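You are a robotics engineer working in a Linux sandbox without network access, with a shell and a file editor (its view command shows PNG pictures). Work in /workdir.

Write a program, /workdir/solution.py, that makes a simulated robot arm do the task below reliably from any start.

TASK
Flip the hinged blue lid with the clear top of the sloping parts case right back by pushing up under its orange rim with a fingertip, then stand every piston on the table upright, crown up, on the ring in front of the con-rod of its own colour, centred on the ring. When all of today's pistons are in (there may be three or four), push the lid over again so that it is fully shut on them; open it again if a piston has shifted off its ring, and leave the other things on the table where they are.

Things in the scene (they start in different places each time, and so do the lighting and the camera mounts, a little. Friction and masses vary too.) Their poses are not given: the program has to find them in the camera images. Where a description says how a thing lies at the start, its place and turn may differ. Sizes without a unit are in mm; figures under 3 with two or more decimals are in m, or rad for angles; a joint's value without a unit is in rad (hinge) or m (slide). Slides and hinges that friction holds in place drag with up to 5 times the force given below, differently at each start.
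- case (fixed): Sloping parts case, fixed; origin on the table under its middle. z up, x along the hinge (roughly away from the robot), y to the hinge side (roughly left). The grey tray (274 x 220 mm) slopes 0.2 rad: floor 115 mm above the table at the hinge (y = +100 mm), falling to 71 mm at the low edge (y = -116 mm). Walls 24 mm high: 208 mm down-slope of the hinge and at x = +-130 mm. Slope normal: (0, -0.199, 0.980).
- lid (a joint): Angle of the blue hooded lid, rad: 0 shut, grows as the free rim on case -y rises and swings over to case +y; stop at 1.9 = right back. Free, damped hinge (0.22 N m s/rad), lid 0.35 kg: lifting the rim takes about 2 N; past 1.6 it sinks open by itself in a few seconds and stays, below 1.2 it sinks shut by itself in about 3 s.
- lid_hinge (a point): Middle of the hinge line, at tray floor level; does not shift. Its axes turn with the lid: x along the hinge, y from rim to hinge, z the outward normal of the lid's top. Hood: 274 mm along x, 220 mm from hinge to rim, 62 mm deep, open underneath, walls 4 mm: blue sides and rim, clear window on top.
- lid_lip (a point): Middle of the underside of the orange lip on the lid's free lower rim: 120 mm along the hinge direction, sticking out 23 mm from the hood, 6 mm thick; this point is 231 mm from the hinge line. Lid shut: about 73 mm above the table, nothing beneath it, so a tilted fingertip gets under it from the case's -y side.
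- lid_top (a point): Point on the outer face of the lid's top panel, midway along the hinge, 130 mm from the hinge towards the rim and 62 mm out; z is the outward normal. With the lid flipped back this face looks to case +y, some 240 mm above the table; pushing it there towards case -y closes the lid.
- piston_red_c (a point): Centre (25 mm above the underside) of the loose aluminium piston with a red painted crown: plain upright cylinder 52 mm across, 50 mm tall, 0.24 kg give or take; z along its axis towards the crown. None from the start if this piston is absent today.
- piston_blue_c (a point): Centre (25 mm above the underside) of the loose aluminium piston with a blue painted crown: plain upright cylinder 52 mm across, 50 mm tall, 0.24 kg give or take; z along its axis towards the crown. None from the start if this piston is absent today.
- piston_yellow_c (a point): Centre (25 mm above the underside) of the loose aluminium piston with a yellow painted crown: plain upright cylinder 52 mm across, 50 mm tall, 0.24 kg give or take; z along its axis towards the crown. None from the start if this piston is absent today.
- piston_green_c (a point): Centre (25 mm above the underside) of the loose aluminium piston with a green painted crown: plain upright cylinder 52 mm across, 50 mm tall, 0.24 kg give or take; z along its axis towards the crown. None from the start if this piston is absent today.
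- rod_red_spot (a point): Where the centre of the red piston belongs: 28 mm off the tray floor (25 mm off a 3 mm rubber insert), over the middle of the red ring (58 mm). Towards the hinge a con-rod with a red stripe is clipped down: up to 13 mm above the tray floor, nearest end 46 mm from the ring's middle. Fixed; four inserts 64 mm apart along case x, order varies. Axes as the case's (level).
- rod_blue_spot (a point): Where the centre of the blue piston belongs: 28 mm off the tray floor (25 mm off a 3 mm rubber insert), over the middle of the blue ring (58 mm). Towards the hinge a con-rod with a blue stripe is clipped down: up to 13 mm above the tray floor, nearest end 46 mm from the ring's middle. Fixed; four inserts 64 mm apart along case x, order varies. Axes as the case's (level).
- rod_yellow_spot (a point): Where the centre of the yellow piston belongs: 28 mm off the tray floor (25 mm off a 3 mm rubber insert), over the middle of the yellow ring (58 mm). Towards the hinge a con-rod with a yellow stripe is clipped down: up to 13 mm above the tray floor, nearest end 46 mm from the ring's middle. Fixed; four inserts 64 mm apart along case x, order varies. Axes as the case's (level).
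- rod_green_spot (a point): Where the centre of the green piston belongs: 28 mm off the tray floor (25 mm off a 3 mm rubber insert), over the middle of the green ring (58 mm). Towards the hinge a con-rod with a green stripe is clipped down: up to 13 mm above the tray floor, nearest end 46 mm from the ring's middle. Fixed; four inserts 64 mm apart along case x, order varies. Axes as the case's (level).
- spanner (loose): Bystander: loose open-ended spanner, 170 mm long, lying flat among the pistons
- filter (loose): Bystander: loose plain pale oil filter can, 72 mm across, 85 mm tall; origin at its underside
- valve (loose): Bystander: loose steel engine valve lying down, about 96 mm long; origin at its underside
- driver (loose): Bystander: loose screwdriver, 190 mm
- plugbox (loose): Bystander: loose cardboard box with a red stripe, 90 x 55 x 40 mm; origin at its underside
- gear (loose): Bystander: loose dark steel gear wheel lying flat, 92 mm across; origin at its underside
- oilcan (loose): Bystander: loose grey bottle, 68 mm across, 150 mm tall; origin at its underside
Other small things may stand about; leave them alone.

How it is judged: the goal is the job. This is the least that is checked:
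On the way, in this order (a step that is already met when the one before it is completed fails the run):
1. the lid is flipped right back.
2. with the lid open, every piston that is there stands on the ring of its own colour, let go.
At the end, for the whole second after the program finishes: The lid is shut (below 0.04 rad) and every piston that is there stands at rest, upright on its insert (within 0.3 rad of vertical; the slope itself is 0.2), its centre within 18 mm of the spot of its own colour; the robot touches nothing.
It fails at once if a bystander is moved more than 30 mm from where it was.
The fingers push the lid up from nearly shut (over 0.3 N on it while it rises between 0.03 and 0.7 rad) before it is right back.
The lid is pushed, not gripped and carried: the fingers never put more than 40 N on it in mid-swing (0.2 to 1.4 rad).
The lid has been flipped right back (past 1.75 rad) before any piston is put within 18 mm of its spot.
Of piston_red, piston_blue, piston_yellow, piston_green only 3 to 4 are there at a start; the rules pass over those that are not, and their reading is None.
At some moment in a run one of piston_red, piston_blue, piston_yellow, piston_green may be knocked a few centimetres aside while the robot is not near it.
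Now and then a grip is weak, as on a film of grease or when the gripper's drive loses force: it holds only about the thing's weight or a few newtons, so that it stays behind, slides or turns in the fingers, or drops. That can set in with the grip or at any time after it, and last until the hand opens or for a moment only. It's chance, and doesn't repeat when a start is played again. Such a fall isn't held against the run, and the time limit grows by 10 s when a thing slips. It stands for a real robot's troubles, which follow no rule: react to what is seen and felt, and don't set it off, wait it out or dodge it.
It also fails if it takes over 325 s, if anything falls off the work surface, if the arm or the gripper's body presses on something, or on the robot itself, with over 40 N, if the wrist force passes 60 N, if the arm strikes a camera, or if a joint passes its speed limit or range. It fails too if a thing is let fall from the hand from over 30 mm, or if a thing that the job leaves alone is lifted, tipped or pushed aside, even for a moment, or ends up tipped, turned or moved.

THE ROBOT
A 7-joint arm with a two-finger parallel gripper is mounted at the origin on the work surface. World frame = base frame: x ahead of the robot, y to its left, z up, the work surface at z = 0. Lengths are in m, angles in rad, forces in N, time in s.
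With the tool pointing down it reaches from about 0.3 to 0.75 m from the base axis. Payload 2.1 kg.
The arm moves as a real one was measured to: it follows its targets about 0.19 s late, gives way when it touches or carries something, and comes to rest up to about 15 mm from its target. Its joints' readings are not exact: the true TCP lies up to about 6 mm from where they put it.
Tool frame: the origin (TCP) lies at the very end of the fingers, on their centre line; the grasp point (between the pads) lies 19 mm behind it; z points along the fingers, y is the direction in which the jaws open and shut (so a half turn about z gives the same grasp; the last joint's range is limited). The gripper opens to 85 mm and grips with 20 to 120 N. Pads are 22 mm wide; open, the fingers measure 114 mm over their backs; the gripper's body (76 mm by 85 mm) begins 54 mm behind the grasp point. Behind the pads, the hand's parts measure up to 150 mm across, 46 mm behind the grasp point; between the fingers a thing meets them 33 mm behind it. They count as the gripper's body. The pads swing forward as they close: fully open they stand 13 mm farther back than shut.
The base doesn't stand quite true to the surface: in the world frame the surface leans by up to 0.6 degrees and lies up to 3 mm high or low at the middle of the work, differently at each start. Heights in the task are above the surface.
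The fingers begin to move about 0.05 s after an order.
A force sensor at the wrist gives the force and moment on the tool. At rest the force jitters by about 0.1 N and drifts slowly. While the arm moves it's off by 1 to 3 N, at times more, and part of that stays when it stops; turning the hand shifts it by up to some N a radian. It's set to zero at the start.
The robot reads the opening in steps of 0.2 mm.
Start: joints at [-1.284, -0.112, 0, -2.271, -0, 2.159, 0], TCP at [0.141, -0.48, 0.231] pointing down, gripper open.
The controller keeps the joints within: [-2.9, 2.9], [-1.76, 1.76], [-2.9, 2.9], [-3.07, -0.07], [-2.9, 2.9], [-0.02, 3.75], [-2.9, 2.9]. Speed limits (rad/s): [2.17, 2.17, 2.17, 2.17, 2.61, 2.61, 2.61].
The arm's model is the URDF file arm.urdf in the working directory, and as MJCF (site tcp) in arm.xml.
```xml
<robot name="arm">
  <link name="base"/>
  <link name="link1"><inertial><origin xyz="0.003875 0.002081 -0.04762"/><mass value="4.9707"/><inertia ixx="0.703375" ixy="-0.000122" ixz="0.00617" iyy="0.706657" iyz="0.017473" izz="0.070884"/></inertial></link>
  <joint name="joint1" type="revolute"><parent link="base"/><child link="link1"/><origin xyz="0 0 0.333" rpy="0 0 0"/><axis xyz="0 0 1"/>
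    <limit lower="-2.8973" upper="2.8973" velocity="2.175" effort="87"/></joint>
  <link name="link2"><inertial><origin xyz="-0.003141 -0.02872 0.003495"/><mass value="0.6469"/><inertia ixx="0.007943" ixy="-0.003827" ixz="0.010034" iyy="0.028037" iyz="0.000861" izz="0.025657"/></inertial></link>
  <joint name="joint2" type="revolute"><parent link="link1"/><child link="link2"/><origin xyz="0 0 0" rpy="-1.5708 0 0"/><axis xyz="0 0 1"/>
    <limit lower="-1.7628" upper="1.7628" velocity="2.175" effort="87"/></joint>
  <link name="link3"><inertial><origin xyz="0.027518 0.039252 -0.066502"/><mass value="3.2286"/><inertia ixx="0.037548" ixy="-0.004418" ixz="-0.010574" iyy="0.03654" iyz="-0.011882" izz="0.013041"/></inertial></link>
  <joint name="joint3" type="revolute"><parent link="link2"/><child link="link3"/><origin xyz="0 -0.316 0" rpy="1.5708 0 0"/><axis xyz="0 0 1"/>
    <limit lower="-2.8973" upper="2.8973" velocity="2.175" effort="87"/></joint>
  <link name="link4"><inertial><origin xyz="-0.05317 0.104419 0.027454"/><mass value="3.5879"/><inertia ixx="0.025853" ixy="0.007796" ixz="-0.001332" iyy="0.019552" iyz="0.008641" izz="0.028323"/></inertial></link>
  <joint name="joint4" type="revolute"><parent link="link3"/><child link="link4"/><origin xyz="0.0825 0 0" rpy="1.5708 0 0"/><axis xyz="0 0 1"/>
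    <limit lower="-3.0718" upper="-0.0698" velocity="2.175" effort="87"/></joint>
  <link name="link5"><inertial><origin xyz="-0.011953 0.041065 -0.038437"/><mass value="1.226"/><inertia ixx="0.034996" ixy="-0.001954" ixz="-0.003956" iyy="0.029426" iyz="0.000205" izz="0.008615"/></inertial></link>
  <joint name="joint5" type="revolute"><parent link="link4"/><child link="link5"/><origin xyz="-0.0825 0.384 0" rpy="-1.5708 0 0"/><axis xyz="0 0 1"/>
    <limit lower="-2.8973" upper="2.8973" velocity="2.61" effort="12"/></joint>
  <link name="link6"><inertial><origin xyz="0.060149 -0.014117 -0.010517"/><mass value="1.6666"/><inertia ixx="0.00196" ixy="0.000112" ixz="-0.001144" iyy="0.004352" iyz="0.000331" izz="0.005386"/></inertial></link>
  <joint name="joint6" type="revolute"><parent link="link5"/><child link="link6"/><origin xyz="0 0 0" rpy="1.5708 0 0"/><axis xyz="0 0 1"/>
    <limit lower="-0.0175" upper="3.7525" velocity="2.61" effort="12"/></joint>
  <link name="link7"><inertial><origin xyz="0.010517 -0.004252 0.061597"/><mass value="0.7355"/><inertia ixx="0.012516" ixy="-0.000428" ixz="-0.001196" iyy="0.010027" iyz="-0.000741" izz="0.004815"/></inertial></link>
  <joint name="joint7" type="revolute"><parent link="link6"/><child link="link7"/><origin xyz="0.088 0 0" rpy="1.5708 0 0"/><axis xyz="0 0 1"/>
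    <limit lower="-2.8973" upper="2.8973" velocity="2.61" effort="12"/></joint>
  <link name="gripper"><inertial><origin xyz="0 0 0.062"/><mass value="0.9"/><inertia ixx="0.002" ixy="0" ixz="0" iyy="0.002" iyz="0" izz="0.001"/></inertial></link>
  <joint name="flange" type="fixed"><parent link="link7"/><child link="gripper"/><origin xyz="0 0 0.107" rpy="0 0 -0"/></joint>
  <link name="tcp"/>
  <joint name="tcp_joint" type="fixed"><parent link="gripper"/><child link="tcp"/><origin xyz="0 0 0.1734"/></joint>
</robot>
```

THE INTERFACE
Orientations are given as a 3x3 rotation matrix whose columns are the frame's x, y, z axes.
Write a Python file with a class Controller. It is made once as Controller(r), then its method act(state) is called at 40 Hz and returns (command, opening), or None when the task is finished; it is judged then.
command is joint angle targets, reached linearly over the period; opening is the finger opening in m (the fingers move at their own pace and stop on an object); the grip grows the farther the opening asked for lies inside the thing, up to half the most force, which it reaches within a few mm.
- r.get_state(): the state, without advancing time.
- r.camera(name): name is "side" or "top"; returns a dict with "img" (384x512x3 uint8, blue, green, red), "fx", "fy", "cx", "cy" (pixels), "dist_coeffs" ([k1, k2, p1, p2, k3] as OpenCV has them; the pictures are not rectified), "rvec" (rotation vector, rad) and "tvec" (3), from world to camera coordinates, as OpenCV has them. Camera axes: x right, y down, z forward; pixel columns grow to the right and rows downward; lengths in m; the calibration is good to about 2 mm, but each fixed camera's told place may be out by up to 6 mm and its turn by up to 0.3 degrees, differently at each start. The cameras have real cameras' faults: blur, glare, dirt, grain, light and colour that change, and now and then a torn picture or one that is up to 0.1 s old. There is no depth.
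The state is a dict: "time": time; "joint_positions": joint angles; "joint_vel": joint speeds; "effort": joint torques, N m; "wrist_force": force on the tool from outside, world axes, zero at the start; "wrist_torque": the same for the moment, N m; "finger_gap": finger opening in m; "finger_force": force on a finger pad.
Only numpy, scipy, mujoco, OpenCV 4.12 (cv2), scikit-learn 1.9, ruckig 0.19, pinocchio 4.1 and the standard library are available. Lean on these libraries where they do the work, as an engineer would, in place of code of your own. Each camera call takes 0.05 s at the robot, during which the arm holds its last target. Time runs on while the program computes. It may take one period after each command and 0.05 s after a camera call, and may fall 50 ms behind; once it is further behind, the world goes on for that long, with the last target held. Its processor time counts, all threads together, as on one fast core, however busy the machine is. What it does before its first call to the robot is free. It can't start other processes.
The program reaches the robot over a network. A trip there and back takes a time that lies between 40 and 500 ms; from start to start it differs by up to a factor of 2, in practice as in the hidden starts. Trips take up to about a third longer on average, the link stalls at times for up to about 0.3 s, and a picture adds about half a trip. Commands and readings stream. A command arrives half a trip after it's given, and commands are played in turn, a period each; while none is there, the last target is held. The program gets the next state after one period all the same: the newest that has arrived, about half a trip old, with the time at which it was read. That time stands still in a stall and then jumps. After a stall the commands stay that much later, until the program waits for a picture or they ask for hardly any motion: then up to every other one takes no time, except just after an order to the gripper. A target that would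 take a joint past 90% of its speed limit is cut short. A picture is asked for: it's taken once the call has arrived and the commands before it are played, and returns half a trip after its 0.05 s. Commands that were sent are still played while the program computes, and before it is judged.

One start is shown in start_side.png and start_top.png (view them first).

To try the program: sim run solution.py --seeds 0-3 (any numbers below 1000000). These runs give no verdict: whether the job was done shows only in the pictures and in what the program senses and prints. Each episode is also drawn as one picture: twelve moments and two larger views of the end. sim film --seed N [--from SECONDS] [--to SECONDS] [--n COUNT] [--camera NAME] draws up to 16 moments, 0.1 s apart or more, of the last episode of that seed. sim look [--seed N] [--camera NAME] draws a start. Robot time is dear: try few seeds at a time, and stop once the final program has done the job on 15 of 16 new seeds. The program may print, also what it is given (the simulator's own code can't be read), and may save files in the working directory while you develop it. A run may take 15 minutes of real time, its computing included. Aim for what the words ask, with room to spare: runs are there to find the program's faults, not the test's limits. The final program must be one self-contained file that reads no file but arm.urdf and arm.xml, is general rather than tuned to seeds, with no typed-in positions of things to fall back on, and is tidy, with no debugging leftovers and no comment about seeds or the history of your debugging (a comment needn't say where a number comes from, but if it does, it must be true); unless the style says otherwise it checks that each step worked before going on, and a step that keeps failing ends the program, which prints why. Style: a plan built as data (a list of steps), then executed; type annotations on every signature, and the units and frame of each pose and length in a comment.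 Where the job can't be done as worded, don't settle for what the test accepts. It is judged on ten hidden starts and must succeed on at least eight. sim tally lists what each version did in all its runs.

View /workdir/start_side.png

View /workdir/start_top.png

```bash
cd /workdir; ls -la; cat arm.xml; sim --help; sim run --help; sim film --help; sim look --help; nproc; python -V
```

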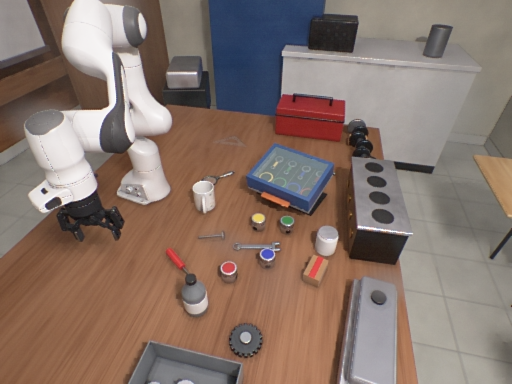

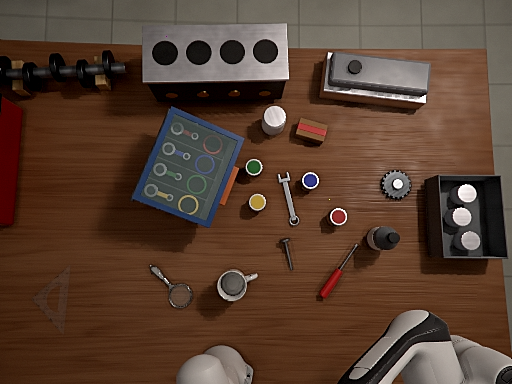

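```text
total 540
drwxr-xr-x  3 agent agent   4096 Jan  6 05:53 .
drwxr-xr-x 23 root  root    4096 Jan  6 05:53 ..
-rw-r--r--  1 agent agent   3563 Jan  1  1970 arm.urdf
-rw-r--r--  1 agent agent   2533 Jan  1  1970 arm.xml
drwxr-xr-x  2 agent agent   4096 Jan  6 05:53 pics
-rw-r--r--  1 agent agent 248398 Jan  1  1970 start_side.png
-rw-r--r--  1 agent agent 281325 Jan  1  1970 start_top.png
<mujoco model="arm">
  <compiler angle="radian" eulerseq="XYZ"/>
  <worldbody>
    <body name="link1" pos="0 0 0.333" euler="0 0 0">
      <joint name="joint1" axis="0 0 1" range="-2.8973 2.8973" armature="0.254"/>
      <inertial pos="0.003875 0.002081 -0.04762" mass="4.9707" fullinertia="0.703375 0.706657 0.070884 -0.000122 0.00617 0.017473"/>
      <body name="link2" pos="0 0 0" euler="-1.5708 0 0">
        <joint name="joint2" axis="0 0 1" range="-1.7628 1.7628" armature="0.169"/>
        <inertial pos="-0.003141 -0.02872 0.003495" mass="0.6469" fullinertia="0.007943 0.028037 0.025657 -0.003827 0.010034 0.000861"/>
        <body name="link3" pos="0 -0.316 0" euler="1.5708 0 0">
          <joint name="joint3" axis="0 0 1" range="-2.8973 2.8973" armature="0.118"/>
          <inertial pos="0.027518 0.039252 -0.066502" mass="3.2286" fullinertia="0.037548 0.03654 0.013041 -0.004418 -0.010574 -0.011882"/>
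          <body name="link4" pos="0.0825 0 0" euler="1.5708 0 0">
            <joint name="joint4" axis="0 0 1" range="-3.0718 -0.0698" armature="0.106"/>
            <inertial pos="-0.05317 0.104419 0.027454" mass="3.5879" fullinertia="0.025853 0.019552 0.028323 0.007796 -0.001332 0.008641"/>
            <body name="link5" pos="-0.0825 0.384 0" euler="-1.5708 0 0">
              <joint name="joint5" axis="0 0 1" range="-2.8973 2.8973" armature="0.0643"/>
              <inertial pos="-0.011953 0.041065 -0.038437" mass="1.226" fullinertia="0.034996 0.029426 0.008615 -0.001954 -0.003956 0.000205"/>
              <body name="link6" pos="0 0 0" euler="1.5708 0 0">
                <joint name="joint6" axis="0 0 1" range="-0.0175 3.7525" armature="0.0464"/>
                <inertial pos="0.060149 -0.014117 -0.010517" mass="1.6666" fullinertia="0.00196 0.004352 0.005386 0.000112 -0.001144 0.000331"/>
                <body name="link7" pos="0.088 0 0" euler="1.5708 0 0">
                  <joint name="joint7" axis="0 0 1" range="-2.8973 2.8973" armature="0.0324"/>
                  <inertial pos="0.010517 -0.004252 0.061597" mass="0.7355" fullinertia="0.012516 0.010027 0.004815 -0.000428 -0.001196 -0.000741"/>
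                  <body name="gripper" pos="0 0 0.107" euler="0 0 -0">
                    <inertial pos="0 0 0.062" mass="0.9" diaginertia="0.002 0.002 0.001"/>
                    <site name="tcp" pos="0 0 0.1734"/>
                  </body>
                </body>
              </body>
            </body>
          </body>
        </body>
      </body>
    </body>
  </worldbody>
</mujoco>usage: sim [-h] {run,look,film,tally} ...

positional arguments:
  {run,look,film,tally}

options:
  -h, --help            show this help message and exit
usage: sim run [-h] [--seeds SEEDS] [--film] program

positional arguments:
  program

options:
  -h, --help     show this help message and exit
  --seeds SEEDS
  --film
usage: sim film [-h] [--seed SEED] [--from START] [--to STOP] [--n N]
                [--camera CAMERA]

options:
  -h, --help       show this help message and exit
  --seed SEED
  --from START
  --to STOP
  --n N
  --camera CAMERA
usage: sim look [-h] [--seed SEED] [--camera CAMERA]

options:
  -h, --help       show this help message and exit
  --seed SEED
  --camera CAMERA
4
Python 3.13.15
```

```bash
cd /workdir; for s in 0 1 2 3 4 5; do sim look --seed $s; done; ls -la pics; sim tally
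```

```text
picture: /workdir/pics/look_1.png
picture: /workdir/pics/look_2.png
picture: /workdir/pics/look_3.png
picture: /workdir/pics/look_4.png
picture: /workdir/pics/look_5.png
picture: /workdir/pics/look_6.png
total 1660
drwxr-xr-x 2 agent agent   4096 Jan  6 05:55 .
drwxr-xr-x 3 agent agent   4096 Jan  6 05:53 ..
-rw-r--r-- 1 agent agent 250153 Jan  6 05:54 look_1.png
-rw-r--r-- 1 agent agent 256168 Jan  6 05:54 look_2.png
-rw-r--r-- 1 agent agent 244745 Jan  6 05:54 look_3.png
-rw-r--r-- 1 agent agent 268442 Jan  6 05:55 look_4.png
-rw-r--r-- 1 agent agent 366581 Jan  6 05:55 look_5.png
-rw-r--r-- 1 agent agent 294408 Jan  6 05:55 look_6.png
no runs yet
```

```bash
cd /workdir; for s in 0 1 2 3 4 5; do sim look --seed $s --camera top; done; python -c "
import cv2,numpy as np
for n,o in (('a',1),('b',7)):
    I=[cv2.imread(f'pics/look_{i}.png') for i in range(o,o+6)]
    print(I[0].shape)
    cv2.imwrite(f'/tmp/{n}.png',np.vstack([np.hstack(I[:3]),np.hstack(I[3:])]))
"
```

View /tmp/a.png

View /tmp/b.png

```text
picture: /workdir/pics/look_7.png
picture: /workdir/pics/look_8.png
picture: /workdir/pics/look_9.png
picture: /workdir/pics/look_10.png
picture: /workdir/pics/look_11.png
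picture: /workdir/pics/look_12.png
(384, 512, 3)
(384, 512, 3)
```

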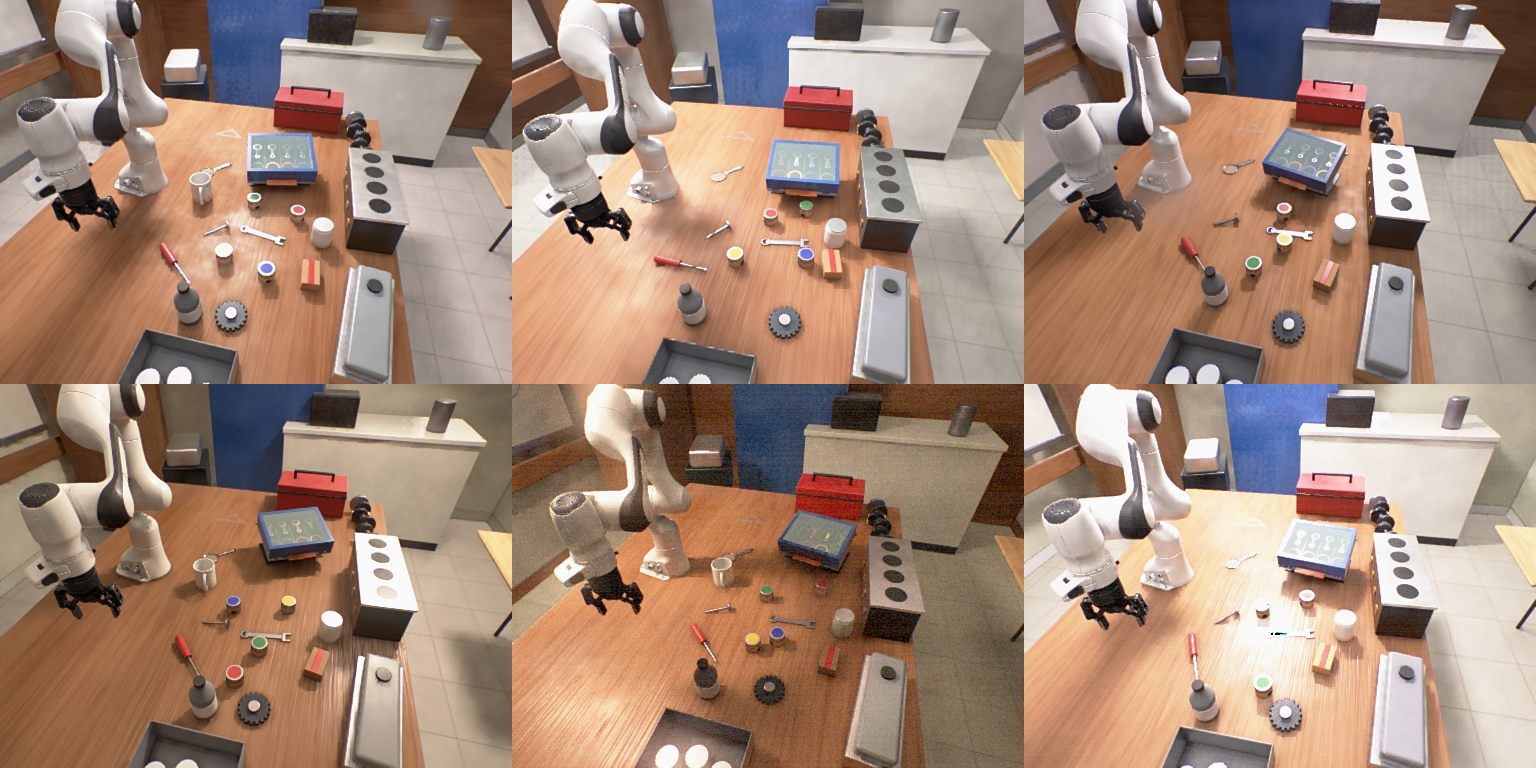

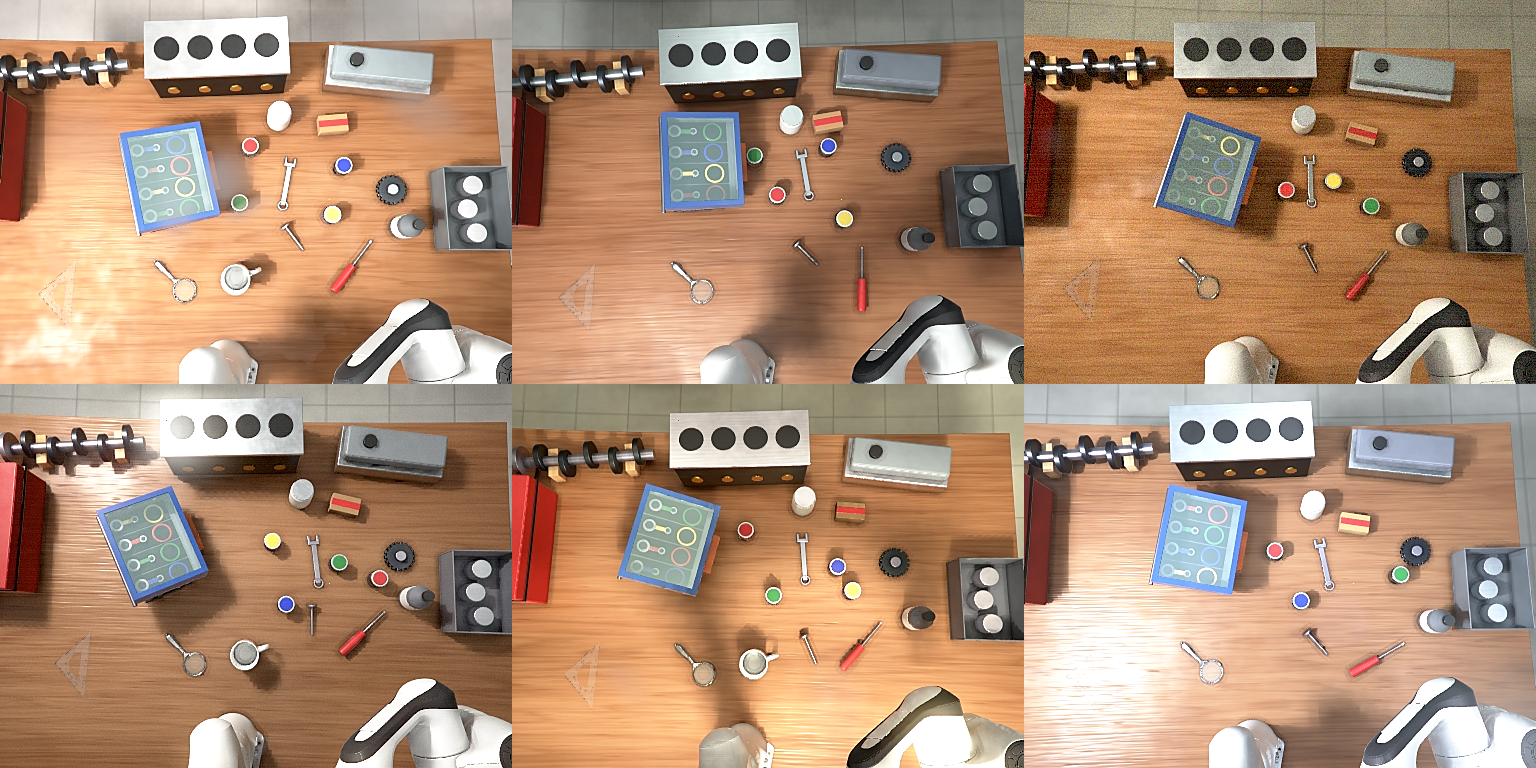

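```bash
cd /workdir; mkdir -p dev/data; cat > dev/cap.py <<'E'
import pickle,time,os
class Controller:
    def __init__(s,r):
        s.r=r
    def act(s,st):
        d={'top':[],'side':[],'st':st}
        t=[st['time']]
        for i in range(3):
            for c in ('top','side'):
                d[c].append(s.r.camera(c)); t.append(s.r.get_state()['time'])
        n=len(os.listdir('/workdir/dev/data'))
        pickle.dump(d,open(f'/workdir/dev/data/c{time.time():.2f}.pkl','wb'))
        print(t,st,{k:v for k,v in d['top'][0].items() if k!='img'},{k:v for k,v in d['side'][0].items() if k!='img'})
        return None
E
time sim run dev/cap.py --seeds 0-1; ls dev/data pics
```

```text
seed 0: ran (2.78 s, 0.06 s of it while the program computed)
  peaks (forces smoothed over 0.04 s; joint_speed as a share of its limit): {'wrist_N': 0.07, 'joint_speed': 0.0}
  printed:
    [0.0, 0.2333, 0.5, 0.7083, 0.9417, 1.1833, 1.4167] {'time': 0.0, 'joint_positions': array([-1.28400104e+00, -1.11763006e-01,  2.01202325e-06, -2.27333745e+00,
           -1.21221402e-07,  2.15926251e+00,  2.07455842e-06]), 'joint_vel': array([-6.19328772e-04, -6.53708798e-04, -4.53364418e-04, -1.18441290e-04,
            3.03143418e-04,  1.04789273e-03, -3.75327819e-05]), 'effort': array([ -0.0531766 , -26.20642829,  -0.15281428,  22.82253693,
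             0.57765192,   2.55789239,   0.12155794]), 'wrist_force': array([0., 0., 0.]), 'wrist_torque': array([-0.00173005, -0.00111906, -0.00260228]), 'finger_force': 0.0, 'finger_gap': 0.085338} {'fx': 400.16, 'fy': 400.16, 'cx': 253.18, 'cy': 190.7, 'dist_coeffs': array([0.069, 0.   , 0.   , 0.   , 0.   ]), 'rvec': array([ 2.13815978, -2.15443817,  0.14924806]), 'tvec': array([-0.07837568,  0.51196356,  1.18298397])} {'fx': 312.232, 'fy': 311.79200000000003, 'cx': 260.212, 'cy': 192.116, 'dist_coeffs': array([-0.05142,  0.05872, -0.00047,  0.00085, -0.01933]), 'rvec': array([ 2.25206242,  0.25010289, -0.1059974 ]), 'tvec': array([-0.4729284 , -0.03470633,  1.34966341])}
seed 1: ran (2.5 s)
  peaks (forces smoothed over 0.04 s; joint_speed as a share of its limit): {'wrist_N': 0.05, 'joint_speed': 0.0}
  printed:
    [0.0, 0.1417, 0.35, 0.5333, 0.7333, 0.95, 1.15] {'time': 0.0, 'joint_positions': array([-1.28399973e+00, -1.11767383e-01,  2.45627285e-07, -2.27334232e+00,
            2.83907581e-07,  2.15926620e+00, -5.61536167e-07]), 'joint_vel': array([-0.00057541,  0.00051221,  0.00080001,  0.00062517,  0.00013461,
            0.0007684 ,  0.00029975]), 'effort': array([  0.20404211, -26.27520028,   0.13400787,  22.81471837,
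             0.59613176,   2.55783062,   0.12041695]), 'wrist_force': array([0., 0., 0.]), 'wrist_torque': array([ 0.00256795, -0.00587536,  0.00173828]), 'finger_force': 0.0, 'finger_gap': 0.085338} {'fx': 400.16, 'fy': 400.16, 'cx': 253.18, 'cy': 190.7, 'dist_coeffs': array([0.069, 0.   , 0.   , 0.   , 0.   ]), 'rvec': array([ 2.125568  , -2.16951162,  0.15207601]), 'tvec': array([-0.05844279,  0.50723424,  1.20406655])} {'fx': 312.232, 'fy': 311.79200000000003, 'cx': 260.212, 'cy': 192.116, 'dist_coeffs': array([-0.05142,  0.05872, -0.00047,  0.00085, -0.01933]), 'rvec': array([ 2.2755355 ,  0.20594933, -0.13586382]), 'tvec': array([-0.474127  , -0.0131459 ,  1.34945584])}
2 run
dev/data:
c1799215021.25.pkl
c1799215022.16.pkl

pics:
look_1.png
look_10.png
look_11.png
look_12.png
look_2.png
look_3.png
look_4.png
look_5.png
look_6.png
look_7.png
look_8.png
look_9.png

real	0m35.623s
user	0m0.031s
sys	0m0.015s
```

```bash
cd /workdir; sed -i 's/        print(t,st.*/        print(t)/' dev/cap.py; time sim run dev/cap.py --seeds 2-15 | grep -v -e peaks -e printed; cd dev/data; i=0; for f in $(ls c1*.pkl|sort); do mv $f s$i.pkl; i=$((i+1)); done; ls
cd /workdir; cat > dev/rect.py <<'E'
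import pickle,cv2,numpy as np
def load(i): return pickle.load(open(f'/workdir/dev/data/s{i}.pkl','rb'))
def proj(c,P):
    K=np.array([[c['fx'],0,c['cx']],[0,c['fy'],c['cy']],[0,0,1]])
    return cv2.projectPoints(np.asarray(P,float).reshape(-1,3),c['rvec'],c['tvec'],K,c['dist_coeffs'])[0].reshape(-1,2)
def ortho(c,z,x0=.2,x1=.85,y0=-.45,y1=.55,res=.001,img=None):
    X,Y=np.meshgrid(np.arange(x1,x0,-res),np.arange(y1,y0,-res),indexing='ij')
    uv=proj(c,np.stack([X,Y,X*0+z],-1)).reshape(*X.shape,2).astype('f4')
    return cv2.remap(c['img'] if img is None else img,uv[...,0],uv[...,1],cv2.INTER_CUBIC)
E
cd dev; python -c "
from rect import *
d=load(0)
for n in ('top','side'):
    c=d[n][0];R=cv2.Rodrigues(c['rvec'])[0];print(-R.T@c['tvec'],R)
o=[]
for i in (0,2):
  d=load(i);o.append(np.hstack([cv2.resize(d['top'][0]['img'][80:260,90:400],None,fx=3,fy=3,interpolation=cv2.INTER_CUBIC),cv2.resize(d['side'][0]['img'][110:290,180:400],None,fx=3,fy=3,interpolation=cv2.INTER_CUBIC)]))
cv2.imwrite('/tmp/a.png',np.vstack(o))
cv2.imwrite('/tmp/b.png',np.vstack([np.hstack([load(4*j+i)['top'][0]['img'][10:330,60:460] for i in range(4)]) for j in range(4)]))
"
```

View /tmp/a.png

View /tmp/b.png

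```text
seed 2: ran (2.26 s)
    [0.0, 0.2083, 0.3667, 0.5083, 0.65, 0.8, 0.9333]
seed 3: ran (2.56 s)
    [0.0, 0.15, 0.3667, 0.575, 0.7833, 0.9917, 1.2083]
seed 4: ran (2.28 s)
    [0.0, 0.1167, 0.2833, 0.45, 0.6083, 0.7833, 0.9417]
seed 5: ran (2.38 s)
    [0.0, 0.1167, 0.475, 0.625, 0.7667, 0.9, 1.05]
seed 6: ran (2.18 s)
    [0.0, 0.1167, 0.275, 0.4167, 0.5583, 0.7, 0.8417]
seed 7: ran (2.28 s)
    [0.0, 0.1333, 0.2833, 0.45, 0.625, 0.775, 0.9417]
seed 8: ran (2.39 s)
    [0.0, 0.1417, 0.3333, 0.5, 0.6917, 0.875, 1.0417]
seed 9: ran (2.24 s)
    [0.0, 0.125, 0.2833, 0.4417, 0.6, 0.725, 0.9083]
seed 10: ran (2.26 s)
    [0.0, 0.1333, 0.2917, 0.45, 0.6083, 0.7667, 0.9083]
seed 11: ran (2.37 s)
    [0.0, 0.125, 0.3167, 0.4833, 0.675, 0.85, 1.025]
seed 12: ran (2.56 s)
    [0.0, 0.1583, 0.3583, 0.5833, 0.7917, 1.0, 1.2]
seed 13: ran (2.28 s)
    [0.0, 0.1333, 0.3, 0.4583, 0.625, 0.7833, 0.95]
seed 14: ran (2.57 s)
    [0.0, 0.1667, 0.3667, 0.5667, 0.775, 0.975, 1.2083]
seed 15: ran (2.42 s)
    [0.0, 0.1417, 0.325, 0.5083, 0.6917, 0.8833, 1.075]
14 run
s0.pkl
s1.pkl
s10.pkl
s11.pkl
s12.pkl
s13.pkl
s14.pkl
s15.pkl
s2.pkl
s3.pkl
s4.pkl
s5.pkl
s6.pkl
s7.pkl
s8.pkl
s9.pkl
[ 0.33881053 -0.08542152  1.24322609] [[-0.00732334 -0.99996645 -0.00366928]
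 [-0.9899087   0.00776888 -0.14149353]
 [ 0.14151729  0.00259605 -0.98993238]]
[ 0.68366704 -0.93515203  0.83937309] [[ 0.97644858  0.21559029  0.00830666]
 [ 0.14396605 -0.62240652 -0.76933992]
 [-0.1606921   0.75241674 -0.63878564]]

real	1m4.940s
user	0m0.041s
sys	0m0.023s
```

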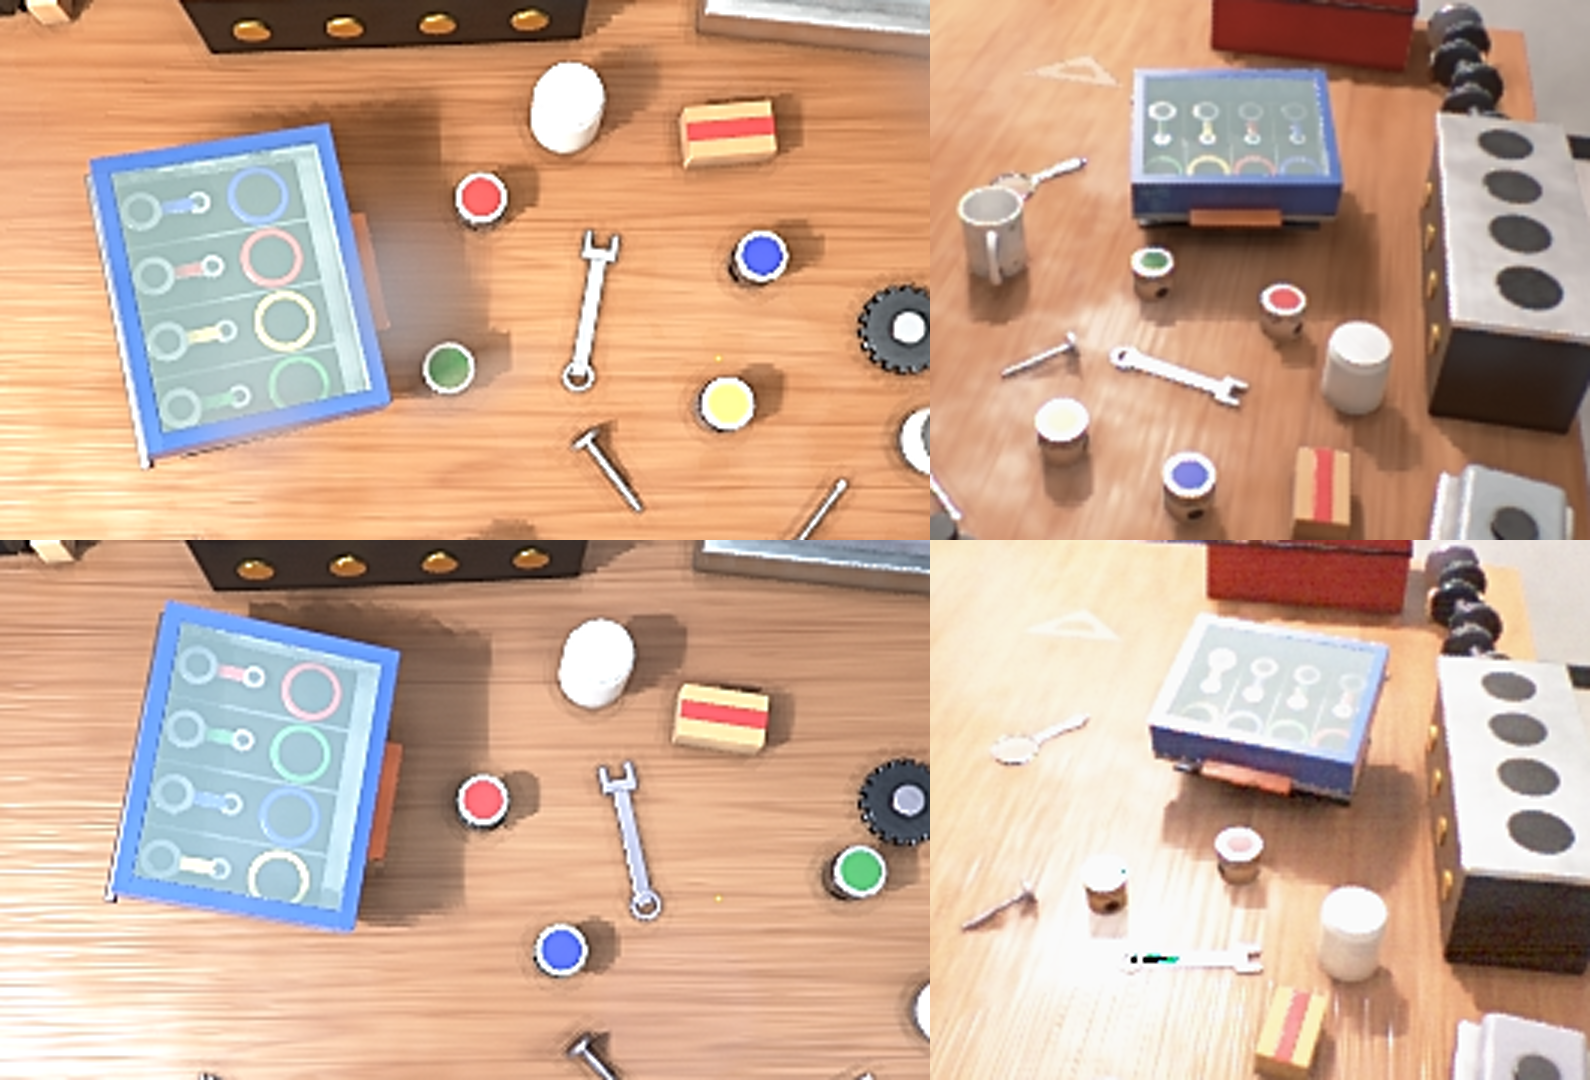

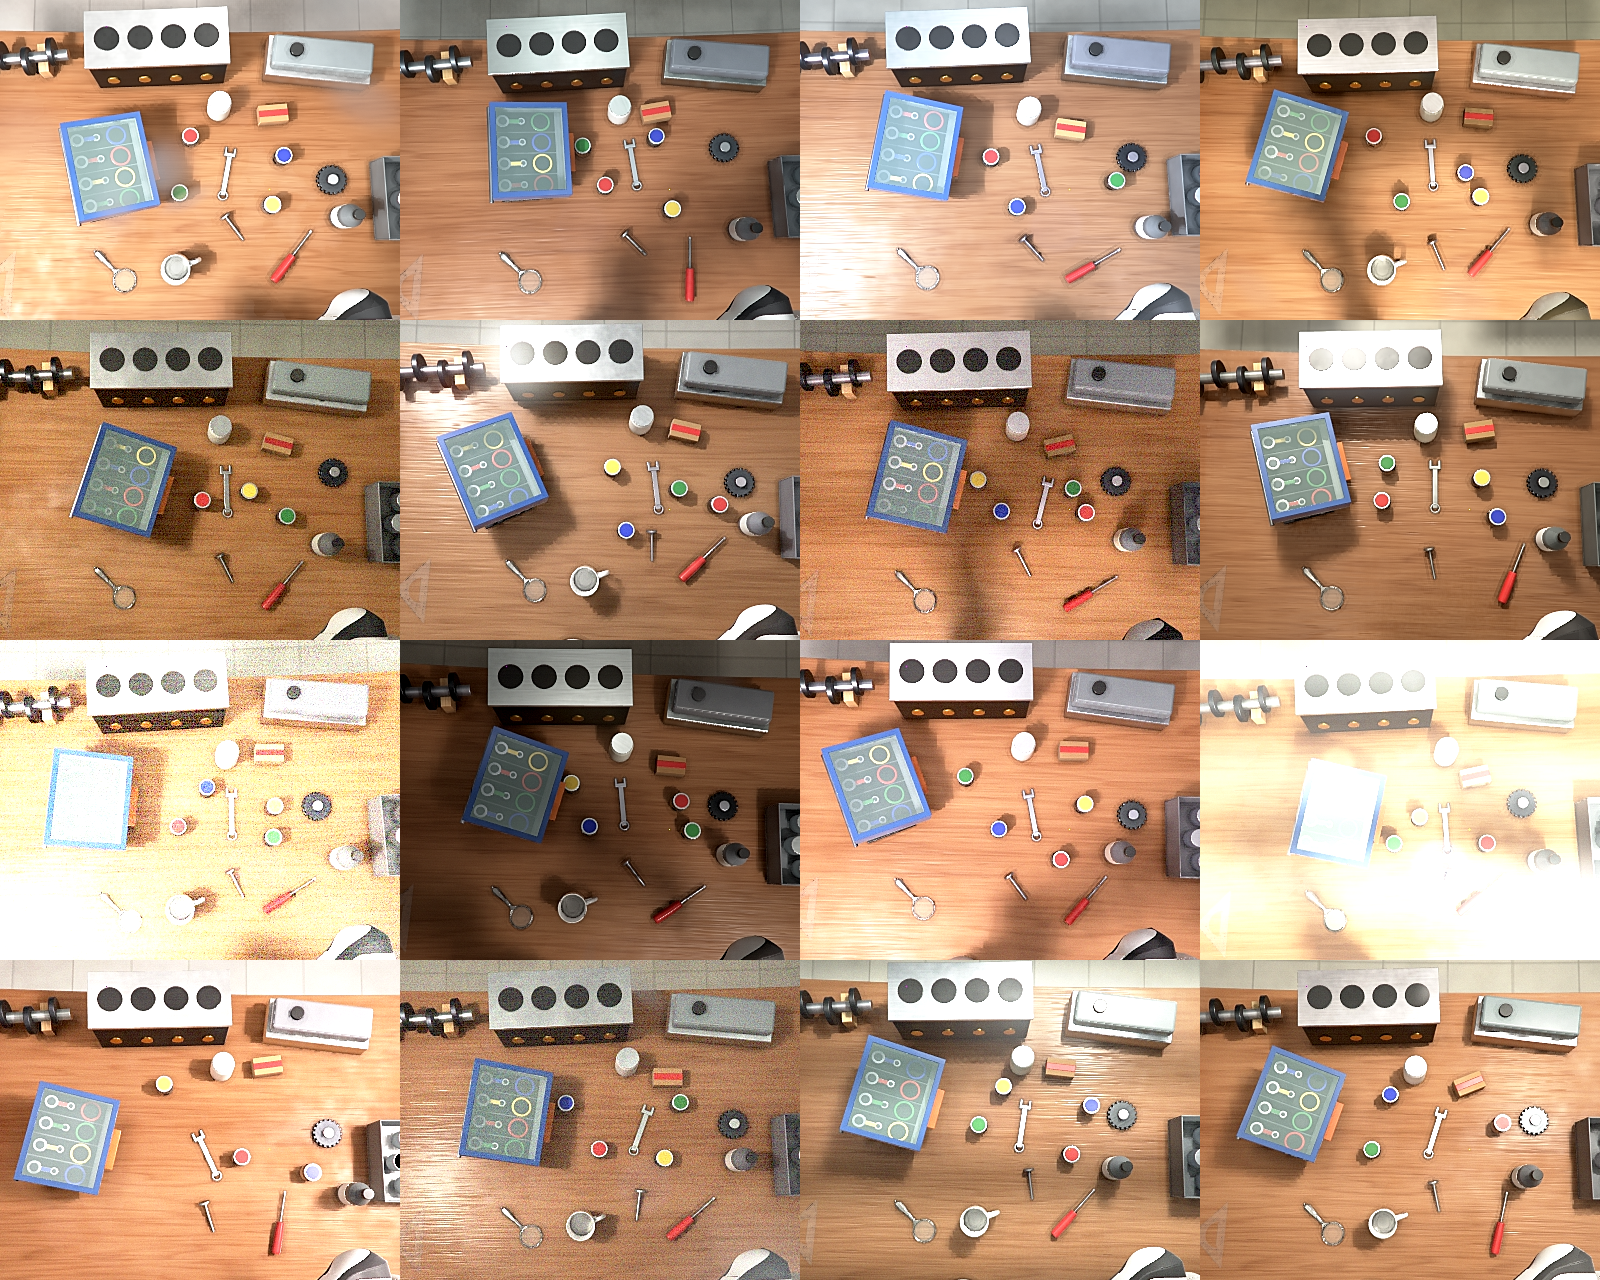

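```bash
cd /workdir/dev; python -c "
from rect import *
cv2.imwrite('/tmp/a.png',np.vstack([np.hstack([load(i)['top'][k]['img'] for k in (0,2)]+[load(i)['side'][0]['img']]) for i in (8,11,15)]))
cv2.imwrite('/tmp/b.png',np.vstack([np.hstack([cv2.resize(load(4*j+i)['side'][0]['img'][110:330,160:400],None,fx=1.7,fy=1.7,interpolation=cv2.INTER_CUBIC) for i in range(4)]) for j in range(4)]))
for i in range(16): print(i,[int(c['img'].mean()) for n in ('top','side') for c in load(i)[n]])
"
```

View /tmp/a.png

View /tmp/b.png

```text
0 [167, 167, 172, 133, 133, 133]
1 [125, 125, 125, 157, 157, 158]
2 [174, 174, 174, 180, 180, 180]
3 [145, 146, 146, 114, 114, 114]
4 [118, 116, 118, 130, 130, 130]
5 [137, 137, 134, 121, 121, 121]
6 [125, 121, 124, 145, 142, 143]
7 [124, 121, 133, 165, 164, 165]
8 [219, 219, 216, 129, 129, 129]
9 [65, 61, 62, 146, 146, 146]
10 [160, 161, 152, 123, 122, 122]
11 [236, 234, 239, 172, 173, 173]
12 [175, 176, 176, 131, 130, 128]
13 [138, 138, 132, 109, 109, 109]
14 [150, 149, 141, 172, 171, 171]
15 [153, 152, 151, 124, 124, 124]
```

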